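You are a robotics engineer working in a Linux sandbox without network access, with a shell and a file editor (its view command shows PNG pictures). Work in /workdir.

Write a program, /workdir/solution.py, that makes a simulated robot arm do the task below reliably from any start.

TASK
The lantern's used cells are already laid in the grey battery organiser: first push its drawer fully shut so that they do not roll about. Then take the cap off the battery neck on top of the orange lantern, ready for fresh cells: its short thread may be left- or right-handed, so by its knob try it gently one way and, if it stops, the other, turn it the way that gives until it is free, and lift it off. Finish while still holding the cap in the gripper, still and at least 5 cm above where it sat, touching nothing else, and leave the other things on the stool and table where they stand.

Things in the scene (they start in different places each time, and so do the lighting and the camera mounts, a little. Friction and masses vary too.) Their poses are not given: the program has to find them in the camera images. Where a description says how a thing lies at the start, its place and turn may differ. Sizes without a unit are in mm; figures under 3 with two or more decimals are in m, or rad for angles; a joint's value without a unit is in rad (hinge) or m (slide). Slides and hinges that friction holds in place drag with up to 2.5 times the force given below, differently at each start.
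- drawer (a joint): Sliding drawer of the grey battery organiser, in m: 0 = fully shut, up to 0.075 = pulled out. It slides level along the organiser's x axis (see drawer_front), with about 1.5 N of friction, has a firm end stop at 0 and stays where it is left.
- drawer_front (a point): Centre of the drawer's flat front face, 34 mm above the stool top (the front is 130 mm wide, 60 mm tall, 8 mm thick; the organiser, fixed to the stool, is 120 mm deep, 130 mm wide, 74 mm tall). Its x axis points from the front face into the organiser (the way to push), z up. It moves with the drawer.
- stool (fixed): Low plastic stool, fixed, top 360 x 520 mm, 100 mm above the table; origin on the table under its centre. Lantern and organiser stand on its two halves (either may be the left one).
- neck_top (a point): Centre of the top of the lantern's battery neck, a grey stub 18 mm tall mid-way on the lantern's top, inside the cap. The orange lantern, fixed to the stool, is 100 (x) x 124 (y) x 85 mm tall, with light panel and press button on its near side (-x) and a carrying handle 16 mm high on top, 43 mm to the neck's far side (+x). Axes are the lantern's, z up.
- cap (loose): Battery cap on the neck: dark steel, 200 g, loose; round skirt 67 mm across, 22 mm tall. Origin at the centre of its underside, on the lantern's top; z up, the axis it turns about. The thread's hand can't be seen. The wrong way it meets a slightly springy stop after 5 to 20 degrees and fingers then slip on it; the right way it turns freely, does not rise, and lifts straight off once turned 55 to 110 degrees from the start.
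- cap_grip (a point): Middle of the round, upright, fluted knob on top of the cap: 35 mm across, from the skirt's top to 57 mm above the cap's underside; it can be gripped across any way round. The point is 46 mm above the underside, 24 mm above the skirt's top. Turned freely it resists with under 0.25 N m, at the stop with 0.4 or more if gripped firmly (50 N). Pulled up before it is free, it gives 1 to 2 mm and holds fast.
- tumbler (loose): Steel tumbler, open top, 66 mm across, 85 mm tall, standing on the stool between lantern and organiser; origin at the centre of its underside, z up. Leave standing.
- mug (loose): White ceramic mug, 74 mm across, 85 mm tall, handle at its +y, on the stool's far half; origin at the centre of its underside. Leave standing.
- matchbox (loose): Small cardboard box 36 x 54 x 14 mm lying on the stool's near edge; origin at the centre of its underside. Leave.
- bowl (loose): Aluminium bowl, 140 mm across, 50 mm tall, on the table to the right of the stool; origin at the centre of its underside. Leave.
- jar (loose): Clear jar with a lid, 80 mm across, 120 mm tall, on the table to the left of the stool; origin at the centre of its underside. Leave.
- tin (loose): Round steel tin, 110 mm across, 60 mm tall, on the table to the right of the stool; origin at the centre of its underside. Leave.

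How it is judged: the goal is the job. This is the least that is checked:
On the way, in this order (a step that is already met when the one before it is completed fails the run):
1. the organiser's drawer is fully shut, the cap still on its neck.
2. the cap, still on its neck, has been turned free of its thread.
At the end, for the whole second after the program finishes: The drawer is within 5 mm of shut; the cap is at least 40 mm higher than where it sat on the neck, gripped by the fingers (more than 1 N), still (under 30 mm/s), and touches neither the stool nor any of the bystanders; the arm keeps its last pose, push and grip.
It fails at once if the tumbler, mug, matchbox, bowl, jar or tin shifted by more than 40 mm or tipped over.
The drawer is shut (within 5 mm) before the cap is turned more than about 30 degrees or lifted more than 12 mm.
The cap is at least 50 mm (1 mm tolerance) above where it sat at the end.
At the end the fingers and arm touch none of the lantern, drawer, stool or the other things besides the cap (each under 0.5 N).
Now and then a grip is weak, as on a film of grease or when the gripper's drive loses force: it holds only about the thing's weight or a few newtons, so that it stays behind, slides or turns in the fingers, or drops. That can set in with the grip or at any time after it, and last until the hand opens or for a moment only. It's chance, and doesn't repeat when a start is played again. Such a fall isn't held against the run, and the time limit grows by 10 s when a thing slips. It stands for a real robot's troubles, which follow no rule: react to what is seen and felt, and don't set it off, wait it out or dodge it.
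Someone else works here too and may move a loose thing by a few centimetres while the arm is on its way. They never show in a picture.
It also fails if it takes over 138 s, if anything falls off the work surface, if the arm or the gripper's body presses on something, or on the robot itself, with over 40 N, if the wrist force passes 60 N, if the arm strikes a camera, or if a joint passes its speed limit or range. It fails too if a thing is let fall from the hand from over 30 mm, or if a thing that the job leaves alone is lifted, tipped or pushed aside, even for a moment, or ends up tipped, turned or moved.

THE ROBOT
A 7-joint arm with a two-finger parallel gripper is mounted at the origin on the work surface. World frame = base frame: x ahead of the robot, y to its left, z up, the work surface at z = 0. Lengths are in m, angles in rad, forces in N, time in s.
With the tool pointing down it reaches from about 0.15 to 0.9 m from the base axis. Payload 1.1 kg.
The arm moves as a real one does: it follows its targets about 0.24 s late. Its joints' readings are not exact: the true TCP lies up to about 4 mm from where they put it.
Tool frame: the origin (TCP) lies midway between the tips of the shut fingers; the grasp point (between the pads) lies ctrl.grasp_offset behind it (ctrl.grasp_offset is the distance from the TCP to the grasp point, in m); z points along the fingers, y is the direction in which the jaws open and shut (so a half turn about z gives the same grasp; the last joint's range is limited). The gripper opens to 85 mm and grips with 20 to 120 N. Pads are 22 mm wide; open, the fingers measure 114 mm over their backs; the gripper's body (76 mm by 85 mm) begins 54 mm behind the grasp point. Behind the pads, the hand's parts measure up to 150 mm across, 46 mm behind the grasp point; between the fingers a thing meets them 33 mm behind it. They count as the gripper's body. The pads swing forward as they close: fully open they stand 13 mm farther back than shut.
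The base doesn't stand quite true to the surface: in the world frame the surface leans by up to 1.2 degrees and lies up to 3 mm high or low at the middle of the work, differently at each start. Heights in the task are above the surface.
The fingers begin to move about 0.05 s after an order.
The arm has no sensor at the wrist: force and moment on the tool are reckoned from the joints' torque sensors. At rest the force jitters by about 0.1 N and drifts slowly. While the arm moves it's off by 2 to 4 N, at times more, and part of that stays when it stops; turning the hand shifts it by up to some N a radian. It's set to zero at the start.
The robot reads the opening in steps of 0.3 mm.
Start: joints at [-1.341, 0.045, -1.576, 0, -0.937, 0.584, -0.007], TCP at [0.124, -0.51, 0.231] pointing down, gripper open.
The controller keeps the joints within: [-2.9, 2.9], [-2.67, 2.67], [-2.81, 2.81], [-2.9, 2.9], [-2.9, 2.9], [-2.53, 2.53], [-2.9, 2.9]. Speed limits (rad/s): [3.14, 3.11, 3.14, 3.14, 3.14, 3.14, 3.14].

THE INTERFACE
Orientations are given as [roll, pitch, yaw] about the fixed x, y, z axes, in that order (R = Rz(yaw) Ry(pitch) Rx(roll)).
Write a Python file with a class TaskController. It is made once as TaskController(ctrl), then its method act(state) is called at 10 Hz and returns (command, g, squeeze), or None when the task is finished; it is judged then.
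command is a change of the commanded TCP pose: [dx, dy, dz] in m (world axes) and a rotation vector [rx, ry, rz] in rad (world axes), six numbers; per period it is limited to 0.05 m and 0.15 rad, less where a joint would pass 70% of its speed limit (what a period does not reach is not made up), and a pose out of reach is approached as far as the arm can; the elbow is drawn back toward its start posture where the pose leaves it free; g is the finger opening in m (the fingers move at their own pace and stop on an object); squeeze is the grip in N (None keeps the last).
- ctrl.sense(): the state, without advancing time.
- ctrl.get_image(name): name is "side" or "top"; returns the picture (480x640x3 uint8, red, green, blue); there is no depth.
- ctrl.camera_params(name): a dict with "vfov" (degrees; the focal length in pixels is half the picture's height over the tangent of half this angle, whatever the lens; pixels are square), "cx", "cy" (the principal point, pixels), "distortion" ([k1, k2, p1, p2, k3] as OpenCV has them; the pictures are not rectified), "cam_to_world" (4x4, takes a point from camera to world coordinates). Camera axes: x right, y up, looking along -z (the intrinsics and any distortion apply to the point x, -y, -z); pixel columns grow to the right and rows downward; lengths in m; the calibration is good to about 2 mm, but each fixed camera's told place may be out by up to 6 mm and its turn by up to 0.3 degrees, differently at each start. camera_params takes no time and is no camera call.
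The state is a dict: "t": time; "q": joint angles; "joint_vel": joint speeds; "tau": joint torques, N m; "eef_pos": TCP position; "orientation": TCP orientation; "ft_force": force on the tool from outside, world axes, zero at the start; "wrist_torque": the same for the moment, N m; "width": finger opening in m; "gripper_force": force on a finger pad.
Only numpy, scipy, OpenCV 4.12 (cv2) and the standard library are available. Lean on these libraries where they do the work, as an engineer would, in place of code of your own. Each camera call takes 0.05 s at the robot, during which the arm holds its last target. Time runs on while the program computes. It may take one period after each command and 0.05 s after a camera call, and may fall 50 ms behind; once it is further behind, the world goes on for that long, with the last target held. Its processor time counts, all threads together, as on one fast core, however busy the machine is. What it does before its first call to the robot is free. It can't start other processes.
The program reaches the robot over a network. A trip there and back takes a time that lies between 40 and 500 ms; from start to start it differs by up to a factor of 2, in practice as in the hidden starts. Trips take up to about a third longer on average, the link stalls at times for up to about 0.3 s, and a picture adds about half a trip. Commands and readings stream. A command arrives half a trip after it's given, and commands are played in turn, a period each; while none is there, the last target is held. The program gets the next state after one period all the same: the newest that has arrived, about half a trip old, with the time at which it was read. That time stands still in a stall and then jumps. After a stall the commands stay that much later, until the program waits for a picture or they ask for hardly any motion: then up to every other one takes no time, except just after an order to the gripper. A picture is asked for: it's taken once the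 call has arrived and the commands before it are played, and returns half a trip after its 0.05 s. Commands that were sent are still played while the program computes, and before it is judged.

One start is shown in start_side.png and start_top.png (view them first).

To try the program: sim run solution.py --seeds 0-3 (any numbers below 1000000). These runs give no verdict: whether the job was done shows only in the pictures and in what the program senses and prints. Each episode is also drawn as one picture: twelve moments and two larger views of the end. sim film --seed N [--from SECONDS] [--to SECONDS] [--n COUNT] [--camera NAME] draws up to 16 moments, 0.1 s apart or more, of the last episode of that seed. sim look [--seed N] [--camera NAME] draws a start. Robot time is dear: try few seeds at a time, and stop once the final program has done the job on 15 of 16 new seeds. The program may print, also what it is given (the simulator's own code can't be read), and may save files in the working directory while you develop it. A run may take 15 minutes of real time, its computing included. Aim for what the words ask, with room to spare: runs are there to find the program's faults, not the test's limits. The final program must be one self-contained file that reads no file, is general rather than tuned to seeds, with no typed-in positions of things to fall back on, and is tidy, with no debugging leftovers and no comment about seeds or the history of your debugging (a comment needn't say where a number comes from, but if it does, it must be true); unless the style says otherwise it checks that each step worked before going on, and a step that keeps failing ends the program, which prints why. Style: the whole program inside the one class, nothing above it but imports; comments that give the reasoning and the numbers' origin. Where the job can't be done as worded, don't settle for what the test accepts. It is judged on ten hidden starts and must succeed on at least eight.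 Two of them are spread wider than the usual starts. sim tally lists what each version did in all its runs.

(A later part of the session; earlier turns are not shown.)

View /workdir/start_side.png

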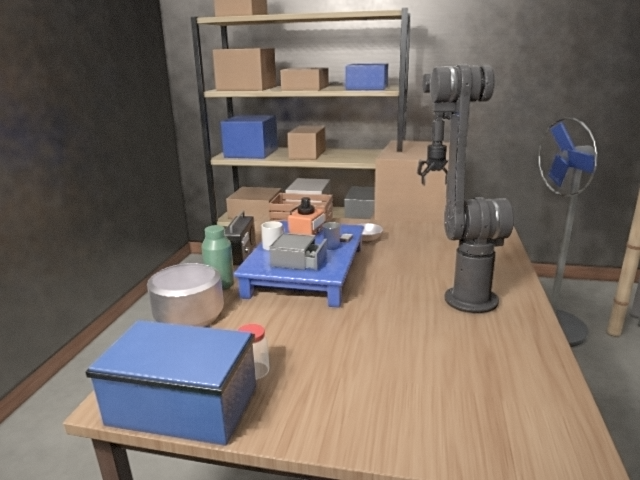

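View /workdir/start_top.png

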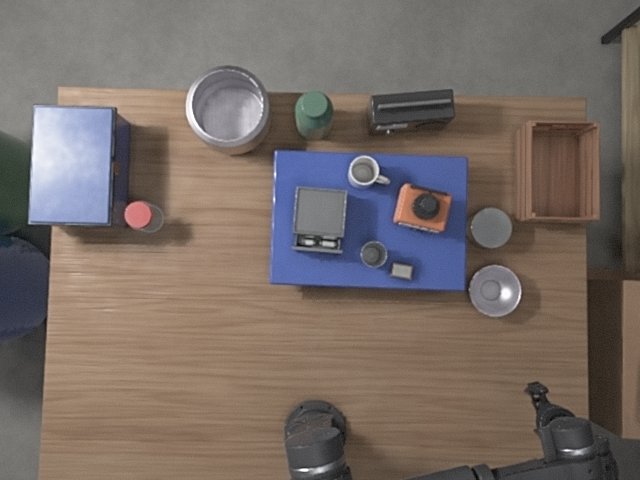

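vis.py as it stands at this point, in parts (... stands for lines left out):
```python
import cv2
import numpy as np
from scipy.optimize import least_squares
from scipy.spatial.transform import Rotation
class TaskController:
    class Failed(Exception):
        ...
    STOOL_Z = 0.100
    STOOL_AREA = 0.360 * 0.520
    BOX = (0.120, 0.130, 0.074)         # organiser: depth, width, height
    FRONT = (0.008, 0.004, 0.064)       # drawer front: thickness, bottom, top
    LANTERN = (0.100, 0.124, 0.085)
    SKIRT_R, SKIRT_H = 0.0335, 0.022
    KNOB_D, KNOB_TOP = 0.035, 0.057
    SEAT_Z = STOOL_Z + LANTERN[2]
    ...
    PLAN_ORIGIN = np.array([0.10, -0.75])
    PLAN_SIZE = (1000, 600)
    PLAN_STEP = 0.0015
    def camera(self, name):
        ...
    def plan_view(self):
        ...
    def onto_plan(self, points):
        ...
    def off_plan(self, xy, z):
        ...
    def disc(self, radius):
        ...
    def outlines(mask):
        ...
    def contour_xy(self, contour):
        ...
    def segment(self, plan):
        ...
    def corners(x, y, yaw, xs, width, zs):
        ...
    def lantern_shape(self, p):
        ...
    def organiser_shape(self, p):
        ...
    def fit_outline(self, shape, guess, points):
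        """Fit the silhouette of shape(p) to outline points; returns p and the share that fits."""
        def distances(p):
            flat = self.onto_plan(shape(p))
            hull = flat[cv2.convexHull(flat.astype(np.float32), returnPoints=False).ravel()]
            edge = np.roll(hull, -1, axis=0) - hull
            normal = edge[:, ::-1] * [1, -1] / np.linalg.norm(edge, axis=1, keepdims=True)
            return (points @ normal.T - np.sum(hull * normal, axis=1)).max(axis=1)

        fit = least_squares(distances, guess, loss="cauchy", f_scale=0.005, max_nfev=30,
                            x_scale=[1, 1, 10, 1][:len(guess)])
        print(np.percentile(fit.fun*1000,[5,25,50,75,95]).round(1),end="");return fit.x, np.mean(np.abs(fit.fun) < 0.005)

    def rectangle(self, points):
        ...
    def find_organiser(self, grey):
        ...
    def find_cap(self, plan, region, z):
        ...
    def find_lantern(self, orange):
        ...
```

```bash
cd /workdir; python3 - <<'E'
s=open('vis.py').read()
s=s.replace('print(np.percentile(fit.fun*1000,[5,25,50,75,95]).round(1),end="");','')
s+='''
    def __init__(self, ctrl):
        self.ctrl=ctrl; self.s=ctrl.sense()
        self.pos=np.array(self.s['eef_pos']); self.yaw=self.s['orientation'][2]
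        self.g=0.085; self.sq=20; self.log=[]; self.tag=''
        self.gen=self.job()
    def act(self,s):
        self.s=s
        p,y=self.pos.copy(),self.yaw
        self.log.append((self.tag,p,y,self.g,s))
        try: next(self.gen)
        except StopIteration:
            import pickle; pickle.dump(self.log,open('/workdir/data/log.pkl','wb')); return None
        return np.r_[self.pos-p,0,0,self.yaw-y],self.g,self.sq
    def move(self,pos=None,yaw=None,v=.25,w=1.2):
        p0,y0=self.pos.copy(),self.yaw
        dp=np.zeros(3) if pos is None else np.array(pos)-p0; dy=0 if yaw is None else yaw-y0
        n=int(np.ceil(15*max(np.linalg.norm(dp)/v,abs(dy)/w)))+1
        for i in range(1,n+1):
            u=i/n;u=u*u*(3-2*u); self.pos=p0+u*dp; self.yaw=y0+u*dy; yield
    def wait(self,n):
        for _ in range(n): yield
    def probe(self,d,dist,v,thr):
        f0=self.s['ft_force'].copy()
        for _ in range(int(dist/v*10)):
            if -(self.s['ft_force']-f0)@d>thr: return
            self.pos=self.pos+d*v/10; yield
    def job(self):
        pl=self.plan_view();st,o,g=self.segment(pl);lan=self.find_lantern(o)
        B=self.find_organiser(g&~(cv2.dilate(np.uint8(lan),self.disc(.012))>0));C,_=self.find_cap(pl,lan,.185)
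        print(B,C,self.dbg)
        ax=np.array([np.cos(B[2]),np.sin(B[2]),0]);face=np.r_[B[:2],.142]
        a=face-ax*(B[3]+.035);self.g=0
        self.tag='travel'
        yield from self.move(self.pos+[0,0,.08])
        yield from self.move(np.r_[a[:2],.3],B[2])
        yield from self.move(a);yield from self.wait(12)
        self.tag='push'
        yield from self.move(face-ax*.03,v=.05);yield from self.wait(10)
        self.tag='probe'
        yield from self.probe(ax,.04,.005,9);yield from self.wait(12)
        self.tag='back'
        yield from self.move(self.pos-ax*.03,v=.1)
        yield from self.move(np.r_[self.pos[:2],.3])
        yield from self.move(np.r_[C,.3],np.pi/2)
        yield from self.move(np.r_[C,.256]);yield from self.wait(12)
        self.tag='top'
        yield from self.probe(np.array([0,0,-1.]),.03,.005,6);z=self.s['eef_pos'][2];yield from self.wait(12)
        self.tag='open'
        yield from self.move(self.pos+[0,0,.012]);yield from self.wait(4);self.g=.085;yield from self.wait(12)
        yield from self.move(np.r_[C,z-.028],v=.05);yield from self.wait(12)
        for yaw in(np.pi/2,0):
            self.tag='rot'
            yield from self.move(None,yaw);yield from self.wait(12)
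            f0=self.s['ft_force'].copy()
            self.tag='close'
            for w in np.arange(.07,.025,-.003): self.g=w;yield
            yield from self.wait(10)
            self.tag='comply'
            j=np.array([np.sin(yaw),-np.cos(yaw),0])
            for _ in range(25):
                self.pos=self.pos+j*np.clip((self.s['ft_force']-f0)@j*2e-5,-.0005,.0005);yield
            if yaw: self.g=.075; yield from self.wait(8)
        self.sq=50;self.g=0;self.tag='sq';yield from self.wait(10)
        self.tag='try+'
        yield from self.move(None,.5,w=.4);yield from self.wait(10)
        self.tag='try-'
        yield from self.move(None,-.5,w=.6);yield from self.wait(10)
        self.tag='pull'
        yield from self.probe(np.array([0,0,1.]),.01,.005,8);yield from self.wait(12)
'''
open('exp1.py','w').write(s)
E
cat > pl.py <<'E'
import pickle,numpy as np,sys
np.set_printoptions(precision=1,suppress=True,linewidth=200,floatmode='fixed')
L=pickle.load(open(sys.argv[1],'rb'));st=int(sys.argv[2]);a=int(sys.argv[3]) if len(sys.argv)>3 else 0;b=int(sys.argv[4]) if len(sys.argv)>4 else 9999
for i,(tag,p,y,g,s) in enumerate(L):
    if i%st==0 and a<=i<b:print(i,f"{s['t']:.2f}",tag,p*1e3,(s['eef_pos']-p)*1e3,f"y{np.degrees(y):.0f}/{np.degrees(s['orientation'][2]):.0f}",'F',s['ft_force'],f"M{s['wrist_torque'][2]:.2f} g{g*1e3:.0f}/{s['width']*1e3:.1f} {s['gripper_force']:.0f}")
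E
sim run exp1.py --seeds 0; python3 pl.py data/log.pkl 2
```

```text
seed 0: ran (59.99 s, 0.08 s of it while the program computed)
  peaks (forces smoothed over 0.04 s; joint_speed as a share of its limit): {'wrist_N': 23.23, 'joint_speed': 0.43}
  printed:
    [ 0.57861876  0.13044485 -0.30633645  0.05375437] [ 0.60404186 -0.17041618] 0.8175182481751825
seed 0 drawn, picture: /workdir/pics/film_21_0.png
1 run
0 0.00  [ 123.6 -509.8  230.6] [0.0 0.0 0.0] y-76/-76 F [0.0 0.0 0.0] M-0.00 g85/85.5 0
2 0.77 travel [ 123.6 -509.8  251.3] [ -0.0   0.0 -20.7] y-76/-76 F [-0.0 -0.2 -0.1] M-0.01 g0/85.5 0
4 0.97 travel [ 123.6 -509.8  289.8] [ -0.0   0.0 -59.3] y-76/-76 F [ 0.0 -0.3 -0.0] M-0.01 g0/85.5 0
6 1.16 travel [ 123.6 -509.8  310.6] [  0.0   0.0 -80.0] y-76/-76 F [ 0.1 -0.3 -0.1] M-0.01 g0/74.4 0
8 1.37 travel [ 125.5 -506.3  310.5] [ -2.0  -3.2 -68.5] y-76/-76 F [-1.1  1.3 -2.8] M0.05 g0/44.1 0
10 1.56 travel [ 131.2 -496.1  310.4] [ -7.3 -14.8 -36.8] y-75/-76 F [-1.5  0.8 -1.7] M0.03 g0/13.5 0
12 1.77 travel [ 140.2 -480.0  310.1] [-16.2 -31.3  -7.5] y-74/-76 F [ 0.1  0.7 -2.0] M0.03 g0/0.0 0
14 1.98 travel [ 152.1 -458.4  309.8] [-27.8 -49.7  -0.5] y-72/-76 F [ 0.4  1.4 -1.8] M0.07 g0/0.0 0
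16 2.17 travel [ 166.8 -432.1  309.4] [-37.6 -69.4   3.7] y-70/-76 F [-0.8  0.5 -1.7] M0.03 g0/0.0 0
18 2.38 travel [ 183.7 -401.6  308.9] [-46.6 -84.2   2.6] y-67/-74 F [-2.6 -0.6 -1.7] M-0.02 g0/0.0 0
20 2.58 travel [ 202.6 -367.5  308.3] [-54.5 -98.9   2.6] y-64/-72 F [-1.1 -1.0  0.1] M-0.04 g0/0.0 0
22 2.77 travel [ 223.1 -330.5  307.7] [ -61.3 -111.6    2.7] y-61/-70 F [-2.6  0.8 -0.8] M0.05 g0/0.0 0
24 2.98 travel [ 245.0 -291.2  307.1] [ -66.9 -122.2    2.9] y-57/-68 F [-1.7  1.2 -1.6] M0.08 g0/0.0 0
26 3.16 travel [ 267.7 -250.2  306.5] [ -73.0 -133.4    3.1] y-53/-65 F [-2.1 -0.4 -1.1] M-0.00 g0/0.0 0
28 3.38 travel [ 291.1 -208.2  305.8] [ -74.8 -137.0    3.2] y-50/-62 F [-2.4 -0.0 -0.6] M0.03 g0/0.0 0
30 3.57 travel [ 314.7 -165.7  305.1] [ -78.0 -142.9    3.3] y-46/-59 F [-3.9 -0.8 -0.4] M0.02 g0/0.0 0
32 3.77 travel [ 338.2 -123.3  304.5] [ -79.2 -145.2    3.3] y-42/-55 F [-3.4 -1.9  0.0] M-0.03 g0/0.0 0
34 3.98 travel [361.3 -81.7 303.8] [ -78.3 -143.7    3.2] y-39/-51 F [-3.4 -0.3 -1.3] M0.05 g0/0.0 0
36 4.17 travel [383.7 -41.5 303.2] [ -77.2 -141.9    3.2] y-35/-47 F [-4.3 -0.6 -1.3] M0.07 g0/0.0 0
38 4.37 travel [404.9  -3.2 302.5] [ -77.4 -139.1    3.5] y-32/-44 F [-5.6 -1.2 -1.0] M0.10 g0/0.0 0
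40 4.58 travel [424.7  32.4 302.0] [ -75.9 -130.6    1.5] y-29/-40 F [-5.3 -0.5 -1.9] M0.13 g0/0.0 0
42 4.77 travel [442.6  64.7 301.5] [ -71.9 -124.5    1.6] y-26/-37 F [-6.2 -1.0 -0.6] M0.15 g0/0.0 0
44 4.97 travel [458.5  93.2 301.0] [ -65.5 -114.4    1.6] y-23/-33 F [-6.8 -1.8 -0.5] M0.15 g0/0.0 0
46 5.17 travel [471.8 117.2 300.6] [ -58.0 -100.4    1.5] y-21/-30 F [-7.5 -1.6  0.3] M0.20 g0/0.0 0
48 5.38 travel [482.3 136.2 300.3] [-50.3 -86.2   1.4] y-19/-27 F [-6.3 -0.8  0.0] M0.20 g0/0.0 0
50 5.58 travel [489.7 149.4 300.1] [-41.1 -70.0   1.4] y-18/-24 F [-6.3 -1.3 -0.9] M0.18 g0/0.0 0
52 5.76 travel [493.5 156.3 300.0] [-29.7 -52.9   1.6] y-18/-22 F [-7.6 -0.1 -1.7] M0.29 g0/0.0 0
54 5.97 travel [494.0 157.2 296.3] [-16.6 -30.6   4.8] y-18/-20 F [-7.0 -1.6  0.5] M0.23 g0/0.0 0
56 6.17 travel [494.0 157.2 271.2] [ -8.1 -15.4  29.7] y-18/-19 F [-5.8 -1.7 -0.5] M0.19 g0/0.0 0
58 6.38 travel [494.0 157.2 231.7] [-2.5 -5.2 69.0] y-18/-18 F [-5.6 -1.6 -0.4] M0.19 g0/0.0 0
60 6.57 travel [494.0 157.2 189.5] [ -0.5  -1.6 109.9] y-18/-18 F [-7.8 -2.2 -0.6] M0.25 g0/0.0 0
62 6.78 travel [494.0 157.2 155.8] [  1.3  -0.3 127.6] y-18/-18 F [-7.7 -1.1  0.4] M0.28 g0/0.0 0
64 6.96 travel [494.0 157.2 142.0] [  0.7  -0.3 109.6] y-18/-18 F [-7.9 -2.5 -0.1] M0.25 g0/0.0 0
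66 7.17 travel [494.0 157.2 142.0] [ 0.4 -0.4 66.1] y-18/-18 F [-6.5 -0.9 -0.3] M0.23 g0/0.0 0
68 7.38 travel [494.0 157.2 142.0] [ 0.1 -0.4 29.5] y-18/-18 F [-6.7 -1.5  0.3] M0.23 g0/0.0 0
70 7.58 travel [494.0 157.2 142.0] [-0.2 -0.5  8.0] y-18/-18 F [-6.3 -0.7 -0.9] M0.24 g0/0.0 0
72 7.77 travel [494.0 157.2 142.0] [ 0.3 -0.3  2.7] y-18/-18 F [-5.4 -0.3 -0.9] M0.22 g0/0.0 0
74 7.97 travel [494.0 157.2 142.0] [ 0.3 -0.3  1.4] y-18/-18 F [-5.8 -1.2 -0.2] M0.20 g0/0.0 0
76 8.18 travel [494.0 157.2 142.0] [ 0.2 -0.4  0.9] y-18/-18 F [-5.4 -0.7  0.0] M0.20 g0/0.0 0
78 8.37 push [495.7 156.7 142.0] [-1.6  0.2  0.8] y-18/-18 F [-5.8 -1.3  0.6] M0.20 g0/0.0 0
80 8.57 push [500.4 155.2 142.0] [-6.3  1.7  0.7] y-18/-18 F [-5.9 -1.1  0.6] M0.22 g0/0.0 0
82 8.78 push [507.2 153.0 142.0] [-13.1   3.8   0.7] y-18/-18 F [-5.8 -1.2  0.5] M0.20 g0/0.0 0
84 8.97 push [515.4 150.4 142.0] [-21.2   6.4  -0.4] y-18/-18 F [-6.5 -2.5  0.9] M0.20 g0/0.0 0
86 9.16 push [524.2 147.7 142.0] [-27.6   8.7  -1.5] y-18/-17 F [-7.2 -1.1 -0.3] M0.27 g0/0.0 0
88 9.38 push [532.8 144.9 142.0] [-28.6   9.0   0.2] y-18/-18 F [-6.5 -0.8 -1.2] M0.24 g0/0.0 0
90 9.57 push [540.4 142.5 142.0] [-28.4   8.7   0.5] y-18/-18 F [-8.7 -1.4 -0.4] M0.32 g0/0.0 0
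92 9.78 push [546.3 140.7 142.0] [-26.4   7.9   0.5] y-18/-18 F [-9.7 -0.9 -0.1] M0.25 g0/0.0 1
94 9.97 push [549.6 139.6 142.0] [-21.5   6.5   0.5] y-18/-18 F [-10.1  -1.2  -0.1] M0.27 g0/0.0 1
96 10.18 push [550.0 139.5 142.0] [-13.7   4.0   0.5] y-18/-18 F [-7.9  0.8 -1.9] M0.24 g0/0.0 1
98 10.38 push [550.0 139.5 142.0] [-7.0  1.8  0.6] y-18/-18 F [-9.3  1.2 -1.1] M0.31 g0/0.0 1
100 10.57 push [550.0 139.5 142.0] [-2.6  0.4  0.6] y-18/-18 F [-9.2  1.1 -1.6] M0.31 g0/0.0 1
102 10.77 push [550.0 139.5 142.0] [-0.6 -0.2  0.6] y-18/-18 F [-9.3  0.9 -1.1] M0.30 g0/0.0 1
104 10.97 push [550.0 139.5 142.0] [-0.2 -0.4  0.6] y-18/-18 F [-9.2  1.0 -1.3] M0.30 g0/0.0 1
106 11.15 probe [550.5 139.3 142.0] [-0.6 -0.2  0.6] y-18/-18 F [-9.5  0.6 -1.9] M0.29 g0/0.0 1
108 11.36 probe [551.4 139.0 142.0] [-1.5  0.1  0.6] y-18/-18 F [-9.9  0.5 -2.3] M0.31 g0/0.0 1
110 11.57 probe [552.4 138.7 142.0] [-2.4  0.4  0.6] y-18/-18 F [-9.9  0.4 -2.4] M0.31 g0/0.0 1
112 11.78 probe [553.4 138.4 142.0] [-3.2  0.6  0.6] y-18/-18 F [-9.5  0.2 -2.6] M0.29 g0/0.0 1
114 11.97 probe [554.3 138.1 142.0] [-3.4  0.7  0.6] y-18/-18 F [-8.4  0.2 -3.1] M0.25 g0/0.0 1
116 12.18 probe [555.3 137.8 142.0] [-3.3  0.7  0.7] y-18/-18 F [-8.9 -0.3 -3.7] M0.25 g0/0.0 1
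118 12.37 probe [556.2 137.5 142.0] [-3.4  0.7  0.7] y-18/-18 F [-9.9  0.7 -2.2] M0.33 g0/0.0 1
120 12.56 probe [557.2 137.2 142.0] [-3.4  0.7  0.7] y-18/-18 F [-9.1  0.6 -2.9] M0.29 g0/0.0 1
122 12.77 probe [558.1 136.9 142.0] [-3.4  0.7  0.7] y-18/-18 F [-8.6  1.3 -2.8] M0.28 g0/0.0 1
124 12.97 probe [559.1 136.6 142.0] [-3.3  0.7  0.7] y-18/-18 F [-8.1 -0.4 -2.6] M0.22 g0/0.0 1
126 13.18 probe [560.0 136.3 142.0] [-3.3  0.7  0.7] y-18/-18 F [-8.6  0.1 -2.1] M0.25 g0/0.0 1
128 13.36 probe [561.0 136.0 142.0] [-3.4  0.7  0.7] y-18/-18 F [-10.0  -1.1  -2.1] M0.27 g0/0.0 1
130 13.57 probe [561.9 135.7 142.0] [-3.3  0.7  0.7] y-18/-18 F [-10.5  -0.2  -2.3] M0.33 g0/0.0 1
132 13.76 probe [562.9 135.4 142.0] [-3.3  0.7  0.7] y-18/-18 F [-9.3 -0.6 -3.1] M0.27 g0/0.0 1
134 13.97 probe [563.8 135.1 142.0] [-3.3  0.7  0.7] y-18/-18 F [-10.8   0.5  -2.0] M0.34 g0/0.0 1
136 14.17 probe [564.8 134.8 142.0] [-3.3  0.7  0.7] y-18/-18 F [-10.2   0.9  -2.0] M0.34 g0/0.0 1
138 14.38 probe [565.7 134.5 142.0] [-3.3  0.7  0.7] y-18/-18 F [-10.2   0.6  -2.3] M0.33 g0/0.0 1
140 14.57 probe [566.7 134.2 142.0] [-3.3  0.7  0.7] y-18/-18 F [-10.4  -0.5  -2.2] M0.32 g0/0.0 1
142 14.77 probe [567.7 133.9 142.0] [-3.3  0.7  0.7] y-18/-18 F [-9.6  0.3 -2.9] M0.30 g0/0.0 1
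144 14.95 probe [568.6 133.6 142.0] [-3.4  0.8  0.7] y-18/-18 F [-9.2  0.1 -2.8] M0.28 g0/0.0 1
146 15.18 probe [569.6 133.3 142.0] [-3.2  0.7  0.7] y-18/-18 F [-10.3  -0.2  -1.9] M0.31 g0/0.0 1
148 15.38 probe [570.5 133.0 142.0] [-3.2  0.8  0.7] y-18/-18 F [-9.7 -0.6 -2.4] M0.28 g0/0.0 1
150 15.57 probe [571.5 132.7 142.0] [-3.8  0.9  0.7] y-18/-18 F [-12.4   1.5  -1.1] M0.32 g0/0.0 3
152 15.78 probe [572.4 132.4 142.0] [-4.8  1.1  0.7] y-18/-17 F [-14.6   4.5   0.5] M0.30 g0/0.0 4
154 15.97 probe [573.4 132.1 142.0] [-5.7  1.4  0.7] y-18/-17 F [-18.0   7.0   2.4] M0.34 g0/0.0 6
156 16.17 probe [573.4 132.1 142.0] [-5.7  1.4  0.7] y-18/-17 F [-20.6   7.4   4.1] M0.36 g0/0.0 7
158 16.36 probe [573.4 132.1 142.0] [-5.8  1.4  0.7] y-18/-17 F [-23.8   7.8   6.6] M0.35 g0/0.0 9
160 16.57 probe [573.4 132.1 142.0] [-5.8  1.4  0.7] y-18/-17 F [-25.0   8.8   7.6] M0.32 g0/0.0 10
162 16.77 probe [573.4 132.1 142.0] [-5.8  1.3  0.8] y-18/-17 F [-25.9   9.3   7.8] M0.34 g0/0.0 10
164 16.98 probe [573.4 132.1 142.0] [-5.8  1.3  0.8] y-18/-17 F [-26.0   9.1   7.8] M0.32 g0/0.0 10
166 17.18 probe [573.4 132.1 142.0] [-5.8  1.3  0.8] y-18/-17 F [-26.0   9.2   7.9] M0.34 g0/0.0 10
168 17.38 back [566.0 134.4 142.0] [ 1.6 -1.0  0.8] y-18/-17 F [-25.9   9.1   7.9] M0.33 g0/0.0 10
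170 17.57 back [552.2 138.8 142.0] [15.4 -5.4  0.8] y-18/-17 F [-26.0   9.0   7.6] M0.33 g0/0.0 10
172 17.77 back [544.8 141.2 142.0] [22.8 -7.7  0.8] y-18/-17 F [-25.8   9.1   7.6] M0.33 g0/0.0 10
174 17.98 back [544.8 141.2 155.8] [ 22.8  -7.6 -13.0] y-18/-18 F [-17.2   5.8   4.7] M0.32 g0/0.0 6
176 18.18 back [544.8 141.2 189.5] [ 18.0  -6.7 -46.7] y-18/-18 F [-5.7 -1.4 -2.0] M0.21 g0/0.0 0
178 18.37 back [544.8 141.2 231.7] [  6.0  -2.8 -88.6] y-18/-18 F [-7.0 -3.4 -0.4] M0.17 g0/0.0 0
180 18.56 back [544.8 141.2 271.2] [   1.5   -1.3 -123.4] y-18/-18 F [-6.4 -1.9 -1.0] M0.21 g0/0.0 0
182 18.77 back [544.8 141.2 296.3] [  -0.6   -1.3 -125.0] y-18/-18 F [-5.4 -0.6 -2.1] M0.20 g0/0.0 0
184 18.97 back [545.0 139.7 300.0] [  0.6   0.7 -90.0] y-17/-18 F [-6.7 -1.7 -1.0] M0.22 g0/0.0 0
186 19.16 back [547.1 128.8 300.0] [ -1.1  11.8 -51.2] y-13/-18 F [-7.4 -0.9 -1.1] M0.27 g0/0.0 0
188 19.37 back [550.9 108.7 300.0] [ -5.0  31.8 -17.7] y-6/-18 F [-7.9 -2.8 -2.7] M0.24 g0/0.0 0
190 19.57 back [556.1  81.5 300.0] [-10.9  59.1  -3.3] y3/-17 F [-4.8 -0.2 -0.0] M0.20 g0/0.0 0
192 19.77 back [562.3  49.1 300.0] [-16.6  85.7  -0.7] y14/-15 F [-7.1 -0.9 -0.5] M0.26 g0/0.0 0
194 19.98 back [569.1  13.3 300.0] [-20.3 106.1   0.1] y27/-9 F [-7.4 -1.8  0.5] M0.28 g0/0.0 0
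196 20.17 back [576.2 -24.0 300.0] [-23.2 121.3   0.3] y39/-2 F [-7.9 -2.5 -0.0] M0.33 g0/0.0 0
198 20.37 back [583.2 -60.7 300.0] [-25.1 128.8   1.9] y52/8 F [-9.4 -4.9  0.7] M0.42 g0/0.0 0
200 20.57 back [589.7 -95.1 300.0] [-26.1 128.1   3.5] y64/20 F [-9.4 -3.8 -0.1] M0.47 g0/0.0 0
202 20.76 back [ 595.4 -125.2  300.0] [-25.4 125.1   3.5] y74/32 F [-9.7 -6.2  0.2] M0.53 g0/0.0 0
204 20.97 back [ 600.0 -149.0  300.0] [-22.5 110.8   3.5] y83/45 F [-8.7 -7.5 -0.1] M0.54 g0/0.0 0
206 21.18 back [ 603.0 -164.8  300.0] [-18.4  89.7   3.6] y88/58 F [-8.7 -8.1 -0.5] M0.59 g0/0.0 0
208 21.38 back [ 604.0 -170.4  300.0] [-13.4  63.3   3.6] y90/69 F [-5.7 -9.5 -1.1] M0.53 g0/0.0 0
210 21.57 back [ 604.0 -170.4  278.0] [-8.3 36.3 25.6] y90/78 F [ -4.8 -10.4  -0.8] M0.55 g0/0.0 0
212 21.77 back [ 604.0 -170.4  256.0] [-4.7 17.1 47.5] y90/85 F [ -4.5 -10.4   0.0] M0.55 g0/0.0 0
214 21.98 back [ 604.0 -170.4  256.0] [-2.4  5.4 47.2] y90/89 F [ -6.5 -10.7  -0.4] M0.59 g0/0.0 0
216 22.18 back [ 604.0 -170.4  256.0] [ 1.0  1.0 37.7] y90/90 F [ -4.4 -12.3   0.7] M0.63 g0/0.0 0
218 22.37 back [ 604.0 -170.4  256.0] [-0.4  0.3 12.4] y90/90 F [-4.8 -9.9 -0.0] M0.55 g0/0.0 0
220 22.57 back [ 604.0 -170.4  256.0] [-0.2 -0.1  3.0] y90/90 F [ -3.9 -12.6  -0.3] M0.65 g0/0.0 0
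222 22.75 back [ 604.0 -170.4  256.0] [ 0.2 -0.3  1.7] y90/90 F [ -4.0 -12.2  -1.3] M0.63 g0/0.0 0
224 22.98 back [ 604.0 -170.4  256.0] [ 0.2 -0.3  1.1] y90/90 F [ -4.0 -11.7  -0.2] M0.61 g0/0.0 0
226 23.17 top [ 604.0 -170.4  255.0] [ 0.1 -0.3  1.7] y90/90 F [ -4.1 -12.4  -0.5] M0.64 g0/0.0 0
228 23.36 top [ 604.0 -170.4  254.0] [ 0.1 -0.3  2.6] y90/90 F [ -4.5 -12.2  -0.3] M0.63 g0/0.0 0
230 23.57 top [ 604.0 -170.4  253.0] [ 0.1 -0.3  3.6] y90/90 F [ -4.4 -12.4  -0.3] M0.65 g0/0.0 0
232 23.77 top [ 604.0 -170.4  252.0] [ 0.1 -0.3  4.1] y90/90 F [ -4.9 -12.9  -0.2] M0.68 g0/0.0 0
234 23.98 top [ 604.0 -170.4  251.0] [ 0.1 -0.3  4.3] y90/90 F [ -5.2 -12.3  -1.2] M0.65 g0/0.0 0
236 24.18 top [ 604.0 -170.4  250.0] [ 0.1 -0.3  4.1] y90/90 F [ -3.7 -12.6  -1.0] M0.65 g0/0.0 0
238 24.37 top [ 604.0 -170.4  249.0] [ 0.1 -0.3  4.2] y90/90 F [ -2.9 -13.5   0.0] M0.69 g0/0.0 0
240 24.57 top [ 604.0 -170.4  248.0] [ 0.1 -0.3  4.2] y90/90 F [ -4.3 -11.7   0.4] M0.61 g0/0.0 0
242 24.77 top [ 604.0 -170.4  247.0] [ 0.1 -0.3  4.2] y90/90 F [ -5.9 -11.2   0.3] M0.61 g0/0.0 0
244 24.97 top [ 604.0 -170.4  246.0] [ 0.1 -0.3  4.2] y90/90 F [ -5.5 -11.6   0.2] M0.62 g0/0.0 0
246 25.18 top [ 604.0 -170.4  245.0] [ 0.1 -0.3  4.2] y90/90 F [ -5.0 -11.7  -0.7] M0.62 g0/0.0 0
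248 25.36 top [ 604.0 -170.4  244.0] [ 0.1 -0.3  4.3] y90/90 F [ -4.9 -11.5  -0.8] M0.62 g0/0.0 0
250 25.57 top [ 604.0 -170.4  243.0] [ 0.1 -0.3  4.2] y90/90 F [ -4.7 -12.1   0.3] M0.63 g0/0.0 0
252 25.77 top [ 604.0 -170.4  242.0] [ 0.1 -0.3  4.2] y90/90 F [ -4.8 -11.9   1.9] M0.63 g0/0.0 0
254 25.96 top [ 604.0 -170.4  241.0] [ 0.1 -0.3  4.3] y90/90 F [ -4.5 -12.5   1.6] M0.64 g0/0.0 0
256 26.17 top [ 604.0 -170.4  240.0] [ 0.1 -0.3  4.2] y90/90 F [ -4.5 -12.4   1.6] M0.64 g0/0.0 0
258 26.38 top [ 604.0 -170.4  239.0] [ 0.1 -0.3  4.2] y90/90 F [ -5.1 -12.8   0.4] M0.67 g0/0.0 0
260 26.56 top [ 604.0 -170.4  238.0] [ 0.1 -0.3  4.3] y90/90 F [ -5.5 -12.9   0.4] M0.69 g0/0.0 0
262 26.77 top [ 604.0 -170.4  237.0] [ 0.1 -0.3  4.5] y90/90 F [ -6.3 -13.1   2.8] M0.71 g0/-0.0 2
264 26.92 top [ 604.0 -170.4  236.5] [ 0.1 -0.3  4.9] y90/90 F [ -7.5 -13.0   7.4] M0.73 g0/-0.0 4
266 27.18 top [ 604.0 -170.4  236.5] [ 0.4 -0.4  4.9] y90/90 F [ -8.5 -12.1  13.7] M0.69 g0/-0.0 7
268 27.37 top [ 604.0 -170.4  236.5] [ 0.6 -0.5  4.8] y90/90 F [ -9.0 -12.1  17.6] M0.69 g0/0.0 9
270 27.56 top [ 604.0 -170.4  236.5] [ 0.8 -0.5  4.8] y90/90 F [ -9.6 -11.4  21.0] M0.68 g0/0.0 11
272 27.77 top [ 604.0 -170.4  236.5] [ 0.9 -0.6  4.8] y90/90 F [-10.2 -11.3  21.8] M0.67 g0/0.0 11
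274 27.97 top [ 604.0 -170.4  236.5] [ 1.0 -0.6  4.8] y90/90 F [-10.4 -11.2  22.1] M0.67 g0/0.0 11
276 28.18 open [ 604.0 -170.4  242.5] [ 1.0 -0.6 -1.2] y90/90 F [-10.4 -11.2  22.2] M0.67 g0/0.0 11
278 28.38 open [ 604.0 -170.4  248.5] [ 1.0 -0.6 -7.2] y90/90 F [-10.3 -11.2  22.2] M0.67 g0/0.0 11
280 28.57 open [ 604.0 -170.4  248.5] [ 1.0 -0.6 -7.2] y90/90 F [-10.3 -11.2  22.2] M0.67 g0/0.0 11
282 28.77 open [ 604.0 -170.4  248.5] [ 1.0 -0.6 -7.2] y90/90 F [-10.6 -10.9  20.3] M0.66 g85/0.0 10
284 28.98 open [ 604.0 -170.4  248.5] [ 0.3 -0.4 -5.9] y90/90 F [ -5.3 -12.4  -0.8] M0.66 g85/0.0 0
286 29.18 open [ 604.0 -170.4  248.5] [ 0.3 -0.3 -2.5] y90/90 F [ -5.0 -12.9  -1.4] M0.68 g85/0.0 0
288 29.38 open [ 604.0 -170.4  248.5] [ 0.1 -0.5 -1.5] y90/90 F [ -4.7 -12.5  -1.7] M0.66 g85/24.7 0
290 29.57 open [ 604.0 -170.4  248.5] [ 0.1 -0.5 -0.2] y90/90 F [ -5.6 -11.6  -1.6] M0.63 g85/54.3 0
292 29.77 open [ 604.0 -170.4  248.5] [ 0.1 -0.5  0.5] y90/90 F [ -4.4 -11.7  -2.6] M0.61 g85/81.3 0
294 29.96 open [ 604.0 -170.4  247.8] [ 0.1 -0.5  1.3] y90/90 F [ -4.7 -11.3  -2.3] M0.59 g85/84.9 0
296 30.15 open [ 604.0 -170.4  243.0] [ 0.0 -0.5  6.1] y90/90 F [ -4.6 -11.4  -2.2] M0.61 g85/84.9 0
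298 30.38 open [ 604.0 -170.4  235.3] [ 0.0 -0.5 13.9] y90/90 F [ -4.4 -11.3  -2.2] M0.59 g85/84.9 0
300 30.57 open [ 604.0 -170.4  226.6] [ 0.0 -0.5 22.6] y90/90 F [ -4.4 -11.4  -2.2] M0.60 g85/84.9 0
302 30.77 open [ 604.0 -170.4  218.9] [ 0.0 -0.5 30.3] y90/90 F [ -4.3 -11.3  -2.2] M0.59 g85/84.9 0
304 30.97 open [ 604.0 -170.4  214.1] [-0.1 -0.4 32.6] y90/90 F [ -5.6 -11.9  -1.4] M0.63 g85/84.9 0
306 31.18 open [ 604.0 -170.4  213.4] [-0.1 -0.4 25.6] y90/90 F [ -3.3 -11.5  -0.1] M0.58 g85/84.9 0
308 31.37 open [ 604.0 -170.4  213.4] [-0.1 -0.4 15.7] y90/90 F [ -5.2 -12.1   0.3] M0.64 g85/84.9 0
310 31.57 open [ 604.0 -170.4  213.4] [-0.1 -0.4  7.2] y90/90 F [ -5.3 -12.2   0.4] M0.65 g85/84.9 0
312 31.77 open [ 604.0 -170.4  213.4] [-0.1 -0.4  2.5] y90/90 F [ -4.7 -11.6   0.3] M0.61 g85/84.9 0
314 31.98 open [ 604.0 -170.4  213.4] [ 0.1 -0.5  1.1] y90/90 F [ -3.6 -12.0   0.5] M0.61 g85/84.9 0
316 32.17 open [ 604.0 -170.4  213.4] [ 0.1 -0.5  0.9] y90/90 F [ -3.7 -12.1   0.8] M0.63 g85/84.9 0
318 32.38 rot [ 604.0 -170.4  213.4] [ 0.1 -0.5  0.8] y90/90 F [ -3.9 -11.7   1.0] M0.60 g85/84.9 0
320 32.57 rot [ 604.0 -170.4  213.4] [ 0.1 -0.5  0.7] y90/90 F [ -3.9 -11.8   0.7] M0.59 g85/84.9 0
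322 32.77 rot [ 604.0 -170.4  213.4] [ 0.1 -0.5  0.7] y90/90 F [ -3.9 -12.0   0.9] M0.62 g85/84.9 0
324 32.97 rot [ 604.0 -170.4  213.4] [ 0.2 -0.5  0.7] y90/90 F [ -4.3 -12.0   1.0] M0.62 g85/84.9 0
326 33.17 rot [ 604.0 -170.4  213.4] [ 0.2 -0.5  0.7] y90/90 F [ -4.2 -11.9   1.2] M0.62 g85/84.9 0
328 33.38 rot [ 604.0 -170.4  213.4] [ 0.2 -0.5  0.7] y90/90 F [ -4.1 -11.7   1.2] M0.61 g85/84.9 0
330 33.58 rot [ 604.0 -170.4  213.4] [ 0.2 -0.5  0.7] y90/90 F [ -4.2 -11.8   1.0] M0.61 g85/84.9 0
332 33.77 close [ 604.0 -170.4  213.4] [ 0.2 -0.5  0.7] y90/90 F [ -4.2 -11.7   1.0] M0.61 g67/84.9 0
334 33.95 close [ 604.0 -170.4  213.4] [ 0.2 -0.5  0.6] y90/90 F [ -4.3 -11.9   1.1] M0.62 g61/84.9 0
336 34.17 close [ 604.0 -170.4  213.4] [ 0.2 -0.5  0.6] y90/90 F [ -4.2 -11.8   1.2] M0.62 g55/77.3 0
338 34.38 close [ 604.0 -170.4  213.4] [ 0.2 -0.5  0.6] y90/90 F [ -3.9 -12.0   1.1] M0.62 g49/64.2 0
340 34.58 close [ 604.0 -170.4  213.4] [ 0.0 -0.5  0.6] y90/90 F [ -4.2 -12.1   1.8] M0.63 g43/57.9 0
342 34.77 close [ 604.0 -170.4  213.4] [-0.1 -0.4  0.6] y90/90 F [ -4.1 -11.7   2.1] M0.62 g37/52.0 0
344 34.98 close [ 604.0 -170.4  213.4] [-0.1 -0.4  0.6] y90/90 F [ -4.0 -11.8   1.8] M0.61 g31/46.1 0
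346 35.17 close [ 604.0 -170.4  213.4] [ 0.2 -0.5  0.5] y90/90 F [ -4.1 -11.7   0.3] M0.61 g25/40.1 0
348 35.38 close [ 604.0 -170.4  213.4] [ 1.1 -0.6  0.7] y90/90 F [ -3.0 -12.6   9.9] M0.64 g25/34.5 19
350 35.58 close [ 604.0 -170.4  213.4] [ 1.1 -0.6  0.7] y90/90 F [ -3.2 -12.5  10.4] M0.65 g25/34.5 19
352 35.77 close [ 604.0 -170.4  213.4] [ 1.1 -0.6  0.7] y90/90 F [ -3.2 -12.4  10.4] M0.64 g25/34.5 19
354 35.98 close [ 604.0 -170.4  213.4] [ 1.1 -0.6  0.7] y90/90 F [ -3.2 -12.5  10.4] M0.66 g25/34.5 19
356 36.17 close [ 604.0 -170.4  213.4] [ 1.1 -0.6  0.7] y90/90 F [ -3.1 -12.5  10.6] M0.66 g25/34.5 19
358 36.38 comply [ 604.1 -170.4  213.4] [ 1.0 -0.6  0.7] y90/90 F [ -3.2 -12.5  10.5] M0.67 g25/34.5 19
360 36.58 comply [ 604.1 -170.4  213.4] [ 1.0 -0.6  0.7] y90/90 F [ -3.3 -12.4  10.4] M0.65 g25/34.5 19
362 36.77 comply [ 604.2 -170.4  213.4] [ 1.0 -0.6  0.7] y90/90 F [ -3.3 -12.5  10.4] M0.65 g25/34.5 19
364 36.98 comply [ 604.2 -170.4  213.4] [ 0.9 -0.6  0.7] y90/90 F [ -3.3 -12.3  10.5] M0.64 g25/34.5 19
366 37.17 comply [ 604.2 -170.4  213.4] [ 0.9 -0.6  0.7] y90/90 F [ -3.2 -12.4  10.4] M0.65 g25/34.5 19
368 37.38 comply [ 604.3 -170.4  213.4] [ 0.9 -0.6  0.7] y90/90 F [ -3.1 -12.5  10.5] M0.65 g25/34.5 19
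370 37.57 comply [ 604.3 -170.4  213.4] [ 0.8 -0.6  0.7] y90/90 F [ -3.2 -12.5  10.4] M0.65 g25/34.5 19
372 37.77 comply [ 604.3 -170.4  213.4] [ 0.8 -0.6  0.7] y90/90 F [ -3.2 -12.6  10.5] M0.66 g25/34.5 19
374 37.98 comply [ 604.4 -170.4  213.4] [ 0.7 -0.6  0.7] y90/90 F [ -3.2 -12.6  10.5] M0.66 g25/34.5 19
376 38.17 comply [ 604.4 -170.4  213.4] [ 0.7 -0.6  0.7] y90/90 F [ -3.2 -12.7  10.5] M0.65 g25/34.5 19
378 38.36 comply [ 604.5 -170.4  213.4] [ 0.7 -0.6  0.7] y90/90 F [ -3.1 -12.6  10.5] M0.65 g25/34.5 19
380 38.58 comply [ 604.5 -170.4  213.4] [ 0.6 -0.6  0.7] y90/90 F [ -3.0 -12.6  10.5] M0.66 g25/34.5 19
382 38.76 comply [ 604.5 -170.4  213.4] [ 0.6 -0.6  0.7] y90/90 F [ -3.0 -12.6  10.5] M0.66 g75/34.5 19
384 38.98 comply [ 604.5 -170.4  213.4] [ 0.6 -0.6  0.7] y90/90 F [ -3.0 -12.5  10.4] M0.65 g75/34.5 19
386 39.17 comply [ 604.5 -170.4  213.4] [ 0.6 -0.6  0.7] y90/90 F [ -3.5 -12.2   9.3] M0.65 g75/34.5 19
388 39.38 comply [ 604.5 -170.4  213.4] [ 0.3 -0.5 -0.2] y90/90 F [ -4.6 -11.6  -0.0] M0.60 g75/57.6 0
390 39.55 rot [ 604.5 -170.4  213.4] [-0.2 -0.4 -0.3] y89/90 F [ -4.6 -11.4  -0.3] M0.60 g75/75.0 0
392 39.77 rot [ 604.5 -170.4  213.4] [-0.5 -0.3 -0.3] y85/90 F [ -4.5 -11.1   0.6] M0.59 g75/75.0 0
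394 39.98 rot [ 604.5 -170.4  213.4] [-0.2 -0.4  0.2] y77/90 F [ -4.4 -10.9  -0.4] M0.57 g75/75.0 0
396 40.17 rot [ 604.5 -170.4  213.4] [-0.1 -0.4  0.4] y67/90 F [ -4.3 -10.5  -0.6] M0.56 g75/75.0 0
398 40.37 rot [ 604.5 -170.4  213.4] [-0.1 -0.4  0.5] y55/87 F [ -5.1 -10.9  -0.6] M0.58 g75/75.0 0
400 40.58 rot [ 604.5 -170.4  213.4] [-0.0 -0.4  0.5] y42/81 F [-4.5 -8.9 -0.4] M0.50 g75/75.0 0
402 40.77 rot [ 604.5 -170.4  213.4] [-0.0 -0.5  0.5] y29/72 F [ -6.2 -10.7  -2.1] M0.61 g75/75.0 0
404 40.96 rot [ 604.5 -170.4  213.4] [-0.0 -0.5  0.5] y18/62 F [-7.4 -9.9 -0.8] M0.60 g75/75.0 0
406 41.17 rot [ 604.5 -170.4  213.4] [-0.0 -0.5  0.5] y9/49 F [-6.6 -8.7 -2.5] M0.50 g75/75.0 0
408 41.36 rot [ 604.5 -170.4  213.4] [-0.0 -0.5  0.5] y2/37 F [-7.8 -6.9 -1.9] M0.48 g75/75.0 0
410 41.58 rot [ 604.5 -170.4  213.4] [-0.0 -0.5  0.6] y0/24 F [-8.8 -5.4 -0.6] M0.46 g75/75.0 0
412 41.77 rot [ 604.5 -170.4  213.4] [ 0.0 -0.5  0.6] y0/14 F [-8.0 -5.5 -0.8] M0.38 g75/75.0 0
414 41.97 rot [ 604.5 -170.4  213.4] [ 0.0 -0.5  0.6] y0/7 F [-7.5 -4.4  0.0] M0.33 g75/75.0 0
416 42.17 rot [ 604.5 -170.4  213.4] [ 0.0 -0.5  0.6] y0/2 F [-7.0 -4.0 -1.8] M0.28 g75/75.0 0
418 42.38 rot [ 604.5 -170.4  213.4] [ 0.0 -0.5  0.6] y0/0 F [-8.2 -4.2 -0.7] M0.34 g75/75.0 0
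420 42.58 rot [ 604.5 -170.4  213.4] [-0.1 -0.4  0.6] y0/0 F [-8.0 -4.3 -0.0] M0.31 g75/75.0 0
422 42.77 rot [ 604.5 -170.4  213.4] [-0.1 -0.4  0.6] y0/0 F [-7.4 -4.2 -0.4] M0.30 g75/75.0 0
424 42.98 close [ 604.5 -170.4  213.4] [-0.1 -0.4  0.6] y0/-0 F [-7.5 -4.1 -0.3] M0.29 g67/75.0 0
426 43.17 close [ 604.5 -170.4  213.4] [-0.1 -0.4  0.6] y0/-0 F [-7.4 -4.1 -0.3] M0.29 g61/75.0 0
428 43.37 close [ 604.5 -170.4  213.4] [-0.1 -0.4  0.6] y0/-0 F [-7.6 -3.7 -0.6] M0.30 g55/70.4 0
430 43.58 close [ 604.5 -170.4  213.4] [-0.1 -0.4  0.6] y0/-0 F [-7.9 -3.7 -0.5] M0.32 g49/64.2 0
432 43.76 close [ 604.5 -170.4  213.4] [-0.1 -0.4  0.6] y0/-0 F [-8.1 -3.5 -0.4] M0.33 g43/58.2 0
434 43.88 close [ 604.5 -170.4  213.4] [-0.1 -0.4  0.6] y0/-0 F [-7.8 -3.7 -0.5] M0.33 g37/54.9 0
436 44.17 close [ 604.5 -170.4  213.4] [-0.1 -0.4  0.6] y0/-0 F [-7.8 -3.8 -0.6] M0.32 g31/46.1 0
438 44.37 close [ 604.5 -170.4  213.4] [-0.1 -0.4  0.6] y0/-0 F [-8.0 -3.9 -0.8] M0.32 g25/43.1 0
440 44.58 close [ 604.5 -170.4  213.4] [ 0.1 -0.4  0.8] y0/-0 F [-8.3 -4.0 -0.5] M0.34 g25/36.8 0
442 44.77 close [ 604.5 -170.4  213.4] [ 0.2 -0.0  1.0] y0/-0 F [-10.0  -0.2   3.4] M0.36 g25/34.2 20
444 44.97 close [ 604.5 -170.4  213.4] [ 0.2 -0.0  1.0] y0/-0 F [-10.0  -0.3   3.3] M0.36 g25/34.2 20
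446 45.17 close [ 604.5 -170.4  213.4] [ 0.2 -0.0  1.0] y0/-0 F [-10.0  -0.4   3.2] M0.36 g25/34.2 20
448 45.38 close [ 604.5 -170.4  213.4] [ 0.2 -0.0  1.0] y0/-0 F [-10.0  -0.4   3.2] M0.36 g25/34.2 20
450 45.57 comply [ 604.5 -170.3  213.4] [ 0.2 -0.2  1.0] y0/-0 F [-10.1  -0.4   3.3] M0.37 g25/34.2 20
452 45.77 comply [ 604.5 -170.1  213.4] [ 0.2 -0.3  1.0] y0/-0 F [-10.1  -0.4   3.3] M0.37 g25/34.2 20
454 45.97 comply [ 604.5 -170.0  213.4] [ 0.2 -0.5  1.0] y0/-0 F [-10.0  -0.4   3.3] M0.36 g25/34.2 20
456 46.16 comply [ 604.5 -169.8  213.4] [ 0.2 -0.6  1.0] y0/-0 F [-10.0  -0.3   3.2] M0.36 g25/34.2 20
458 46.38 comply [ 604.5 -169.7  213.4] [ 0.2 -0.8  1.0] y0/-0 F [-10.1  -0.4   3.4] M0.38 g25/34.2 20
460 46.58 comply [ 604.5 -169.5  213.4] [ 0.2 -0.9  1.0] y0/-0 F [-10.3  -1.9   3.3] M0.37 g25/34.2 20
462 46.77 comply [ 604.5 -169.4  213.4] [ 0.2 -0.9  1.0] y0/-0 F [-10.4  -3.0   3.6] M0.36 g25/34.2 20
464 46.97 comply [ 604.5 -169.4  213.4] [ 0.3 -0.9  1.0] y0/-0 F [-10.5  -3.2   4.1] M0.33 g25/34.2 20
466 47.17 comply [ 604.5 -169.4  213.4] [ 0.3 -0.9  1.0] y0/-0 F [-10.6  -3.4   4.6] M0.35 g25/34.2 20
468 47.38 comply [ 604.5 -169.3  213.4] [ 0.3 -0.9  1.0] y0/-0 F [-10.9  -3.7   4.9] M0.35 g25/34.2 20
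470 47.58 comply [ 604.5 -169.3  213.4] [ 0.3 -0.9  1.0] y0/-0 F [-11.1  -4.1   6.8] M0.35 g25/34.2 20
472 47.77 comply [ 604.5 -169.3  213.4] [ 0.3 -0.9  1.0] y0/-0 F [-11.2  -4.1   6.7] M0.35 g25/34.2 20
474 47.98 sq [ 604.5 -169.3  213.4] [ 0.3 -0.9  1.0] y0/-0 F [-11.1  -4.1   6.7] M0.36 g0/34.2 20
476 48.17 sq [ 604.5 -169.3  213.4] [ 0.3 -0.9  1.0] y0/-0 F [-11.1  -4.2   6.7] M0.36 g0/34.2 20
478 48.38 sq [ 604.5 -169.3  213.4] [ 0.3 -0.9  1.1] y0/-0 F [-12.2  -3.4  10.6] M0.36 g0/33.6 50
480 48.58 sq [ 604.5 -169.3  213.4] [ 0.3 -0.9  1.1] y0/-0 F [-11.9  -3.4  11.4] M0.34 g0/33.6 50
482 48.76 sq [ 604.5 -169.3  213.4] [ 0.3 -0.9  1.1] y0/-0 F [-11.8  -3.3  11.4] M0.34 g0/33.6 50
484 48.97 try+ [ 604.5 -169.3  213.4] [ 0.3 -0.9  1.1] y0/-0 F [-11.9  -3.2  11.4] M0.35 g0/33.6 50
486 49.17 try+ [ 604.5 -169.3  213.4] [ 0.3 -0.9  1.1] y2/-0 F [-11.9  -3.1  11.5] M0.35 g0/33.6 50
488 49.38 try+ [ 604.5 -169.3  213.4] [ 0.3 -0.9  1.1] y4/-0 F [-11.8  -3.2  11.6] M0.33 g0/33.6 50
490 49.57 try+ [ 604.5 -169.3  213.4] [ 0.3 -0.9  1.1] y8/0 F [-11.2  -3.4  11.2] M0.29 g0/33.6 50
492 49.77 try+ [ 604.5 -169.3  213.4] [ 0.5 -0.7  1.1] y12/1 F [-9.6 -2.8 10.7] M0.24 g0/33.6 50
494 49.97 try+ [ 604.5 -169.3  213.4] [ 0.7 -0.6  1.1] y16/3 F [-9.0 -3.4 10.7] M0.24 g0/33.6 50
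496 50.17 try+ [ 604.5 -169.3  213.4] [ 0.9 -0.6  1.1] y21/6 F [-8.0 -2.7  8.0] M0.28 g0/33.6 50
498 50.38 try+ [ 604.5 -169.3  213.4] [ 1.2 -0.8  1.2] y24/10 F [-7.7 -5.6  9.4] M0.11 g0/33.6 50
500 50.58 try+ [ 604.5 -169.3  213.4] [ 1.3 -1.8  1.2] y27/14 F [ -8.0 -10.0   9.9] M-0.38 g0/33.6 50
502 50.73 try+ [ 604.5 -169.3  213.4] [ 1.4 -2.5  1.3] y28/17 F [ -8.5 -12.5  10.2] M-1.28 g0/33.6 50
504 50.98 try+ [ 604.5 -169.3  213.4] [ 1.0 -3.4  1.3] y29/22 F [-13.1 -14.4   9.8] M-1.11 g0/33.6 50
506 51.17 try+ [ 604.5 -169.3  213.4] [ 0.3 -4.0  1.3] y29/25 F [-17.8 -15.4   9.7] M-0.75 g0/33.6 50
508 51.38 try+ [ 604.5 -169.3  213.4] [-0.1 -4.4  1.2] y29/27 F [-16.4 -14.9  10.9] M-1.06 g0/33.6 50
510 51.58 try+ [ 604.5 -169.3  213.4] [-0.2 -4.5  1.2] y29/28 F [-16.1 -15.1  11.4] M-1.21 g0/33.6 50
512 51.77 try+ [ 604.5 -169.3  213.4] [-0.4 -4.7  1.2] y29/28 F [-17.5 -17.0  11.2] M-0.84 g0/33.6 50
514 51.98 try- [ 604.5 -169.3  213.4] [-0.4 -4.7  1.2] y28/28 F [-17.6 -17.2  10.9] M-0.86 g0/33.6 50
516 52.17 try- [ 604.5 -169.3  213.4] [-0.4 -4.7  1.2] y27/28 F [-17.6 -17.4  10.7] M-0.87 g0/33.6 50
518 52.38 try- [ 604.5 -169.3  213.4] [-0.4 -4.7  1.2] y23/28 F [-17.6 -17.4  10.6] M-0.87 g0/33.6 50
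520 52.58 try- [ 604.5 -169.3  213.4] [-0.4 -4.7  1.2] y18/28 F [-17.7 -17.4  10.6] M-0.86 g0/33.6 50
522 52.77 try- [ 604.5 -169.3  213.4] [-0.5 -4.7  1.2] y13/28 F [-17.6 -16.9  10.8] M-0.35 g0/33.6 50
524 52.98 try- [ 604.5 -169.3  213.4] [-0.9 -4.4  1.1] y7/25 F [-16.3 -10.1  11.0] M0.18 g0/33.6 50
526 53.17 try- [ 604.5 -169.3  213.4] [-1.1 -3.4  1.1] y0/22 F [-16.6  -7.1  11.2] M0.51 g0/33.6 50
528 53.36 try- [ 604.5 -169.3  213.4] [-1.3 -2.6  1.0] y-7/17 F [-18.4  -3.1  11.8] M0.61 g0/33.6 50
530 53.58 try- [ 604.5 -169.3  213.4] [-1.8 -2.1  1.0] y-13/11 F [-17.8  -1.7  12.8] M0.52 g0/33.6 50
532 53.77 try- [ 604.5 -169.3  213.4] [-2.0 -1.5  1.0] y-18/5 F [-19.5   0.2  14.9] M0.55 g0/33.6 50
534 53.98 try- [ 604.5 -169.3  213.4] [-1.8 -1.0  1.0] y-23/-2 F [-16.0   0.7  12.3] M0.39 g0/33.6 50
536 54.17 try- [ 604.5 -169.3  213.4] [-1.7 -0.8  1.0] y-27/-8 F [-12.5   0.8  12.3] M0.33 g0/33.6 50
538 54.38 try- [ 604.5 -169.3  213.4] [-1.6 -0.4  1.0] y-28/-14 F [-15.0   5.0  13.0] M0.46 g0/33.6 50
540 54.57 try- [ 604.5 -169.3  213.4] [-1.6  0.3  1.0] y-29/-19 F [-16.6   6.1  13.8] M0.45 g0/33.6 51
542 54.77 try- [ 604.5 -169.3  213.4] [-1.7  0.9  1.0] y-29/-24 F [-16.7   8.0  14.3] M0.45 g0/33.6 50
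544 54.97 try- [ 604.5 -169.3  213.4] [-1.7  1.1  1.0] y-29/-27 F [-17.9   9.2  14.4] M0.47 g0/33.6 51
546 55.17 try- [ 604.5 -169.3  213.4] [-1.7  1.2  1.0] y-29/-28 F [-16.2   8.5  13.9] M0.38 g0/33.6 51
548 55.38 try- [ 604.5 -169.3  213.4] [-1.7  1.3  1.0] y-29/-28 F [-16.0   9.8  14.4] M0.40 g0/33.6 51
550 55.57 pull [ 604.5 -169.3  213.9] [-1.7  1.3  0.5] y-29/-28 F [-15.8   9.9  14.5] M0.39 g0/33.6 51
552 55.77 pull [ 604.5 -169.3  214.9] [-1.7  1.3 -0.5] y-29/-28 F [-15.9   9.6  14.5] M0.41 g0/33.6 51
554 55.98 pull [ 604.5 -169.3  215.9] [-1.7  1.3 -1.5] y-29/-28 F [-15.9   9.7  14.5] M0.41 g0/33.6 51
556 56.17 pull [ 604.5 -169.3  216.9] [-1.7  1.3 -2.5] y-29/-28 F [-15.4   9.4  14.1] M0.40 g0/33.6 51
558 56.38 pull [ 604.5 -169.3  217.9] [-1.8  1.3 -3.5] y-29/-28 F [-13.8   9.0  10.9] M0.35 g0/33.6 50
560 56.56 pull [ 604.5 -169.3  218.9] [-1.8  1.3 -4.5] y-29/-28 F [-12.7   8.6  10.5] M0.32 g0/33.6 50
562 56.77 pull [ 604.5 -169.3  219.9] [-1.8  1.3 -5.4] y-29/-28 F [-11.4   7.8   7.1] M0.31 g0/33.6 50
564 56.98 pull [ 604.5 -169.3  220.9] [-1.9  1.3 -6.4] y-29/-29 F [-10.1   7.3   4.8] M0.29 g0/33.6 50
566 57.17 pull [ 604.5 -169.3  220.9] [-1.9  1.3 -6.4] y-29/-29 F [-8.6  6.8  3.1] M0.26 g0/33.6 50
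568 57.37 pull [ 604.5 -169.3  220.9] [-1.9  1.3 -6.4] y-29/-29 F [-7.3  6.6 -0.1] M0.25 g0/33.6 50
570 57.58 pull [ 604.5 -169.3  220.9] [-2.0  1.4 -6.3] y-29/-29 F [-5.6  6.2 -4.7] M0.21 g0/33.6 50
572 57.77 pull [ 604.5 -169.3  220.9] [-2.0  1.4 -6.2] y-29/-29 F [-5.4  6.0 -5.7] M0.18 g0/33.6 50
574 57.97 pull [ 604.5 -169.3  220.9] [-2.0  1.4 -6.2] y-29/-29 F [-5.3  6.3 -6.0] M0.19 g0/33.6 50
576 58.17 pull [ 604.5 -169.3  220.9] [-2.0  1.4 -6.1] y-29/-29 F [-5.5  6.3 -5.7] M0.19 g0/33.6 50
```

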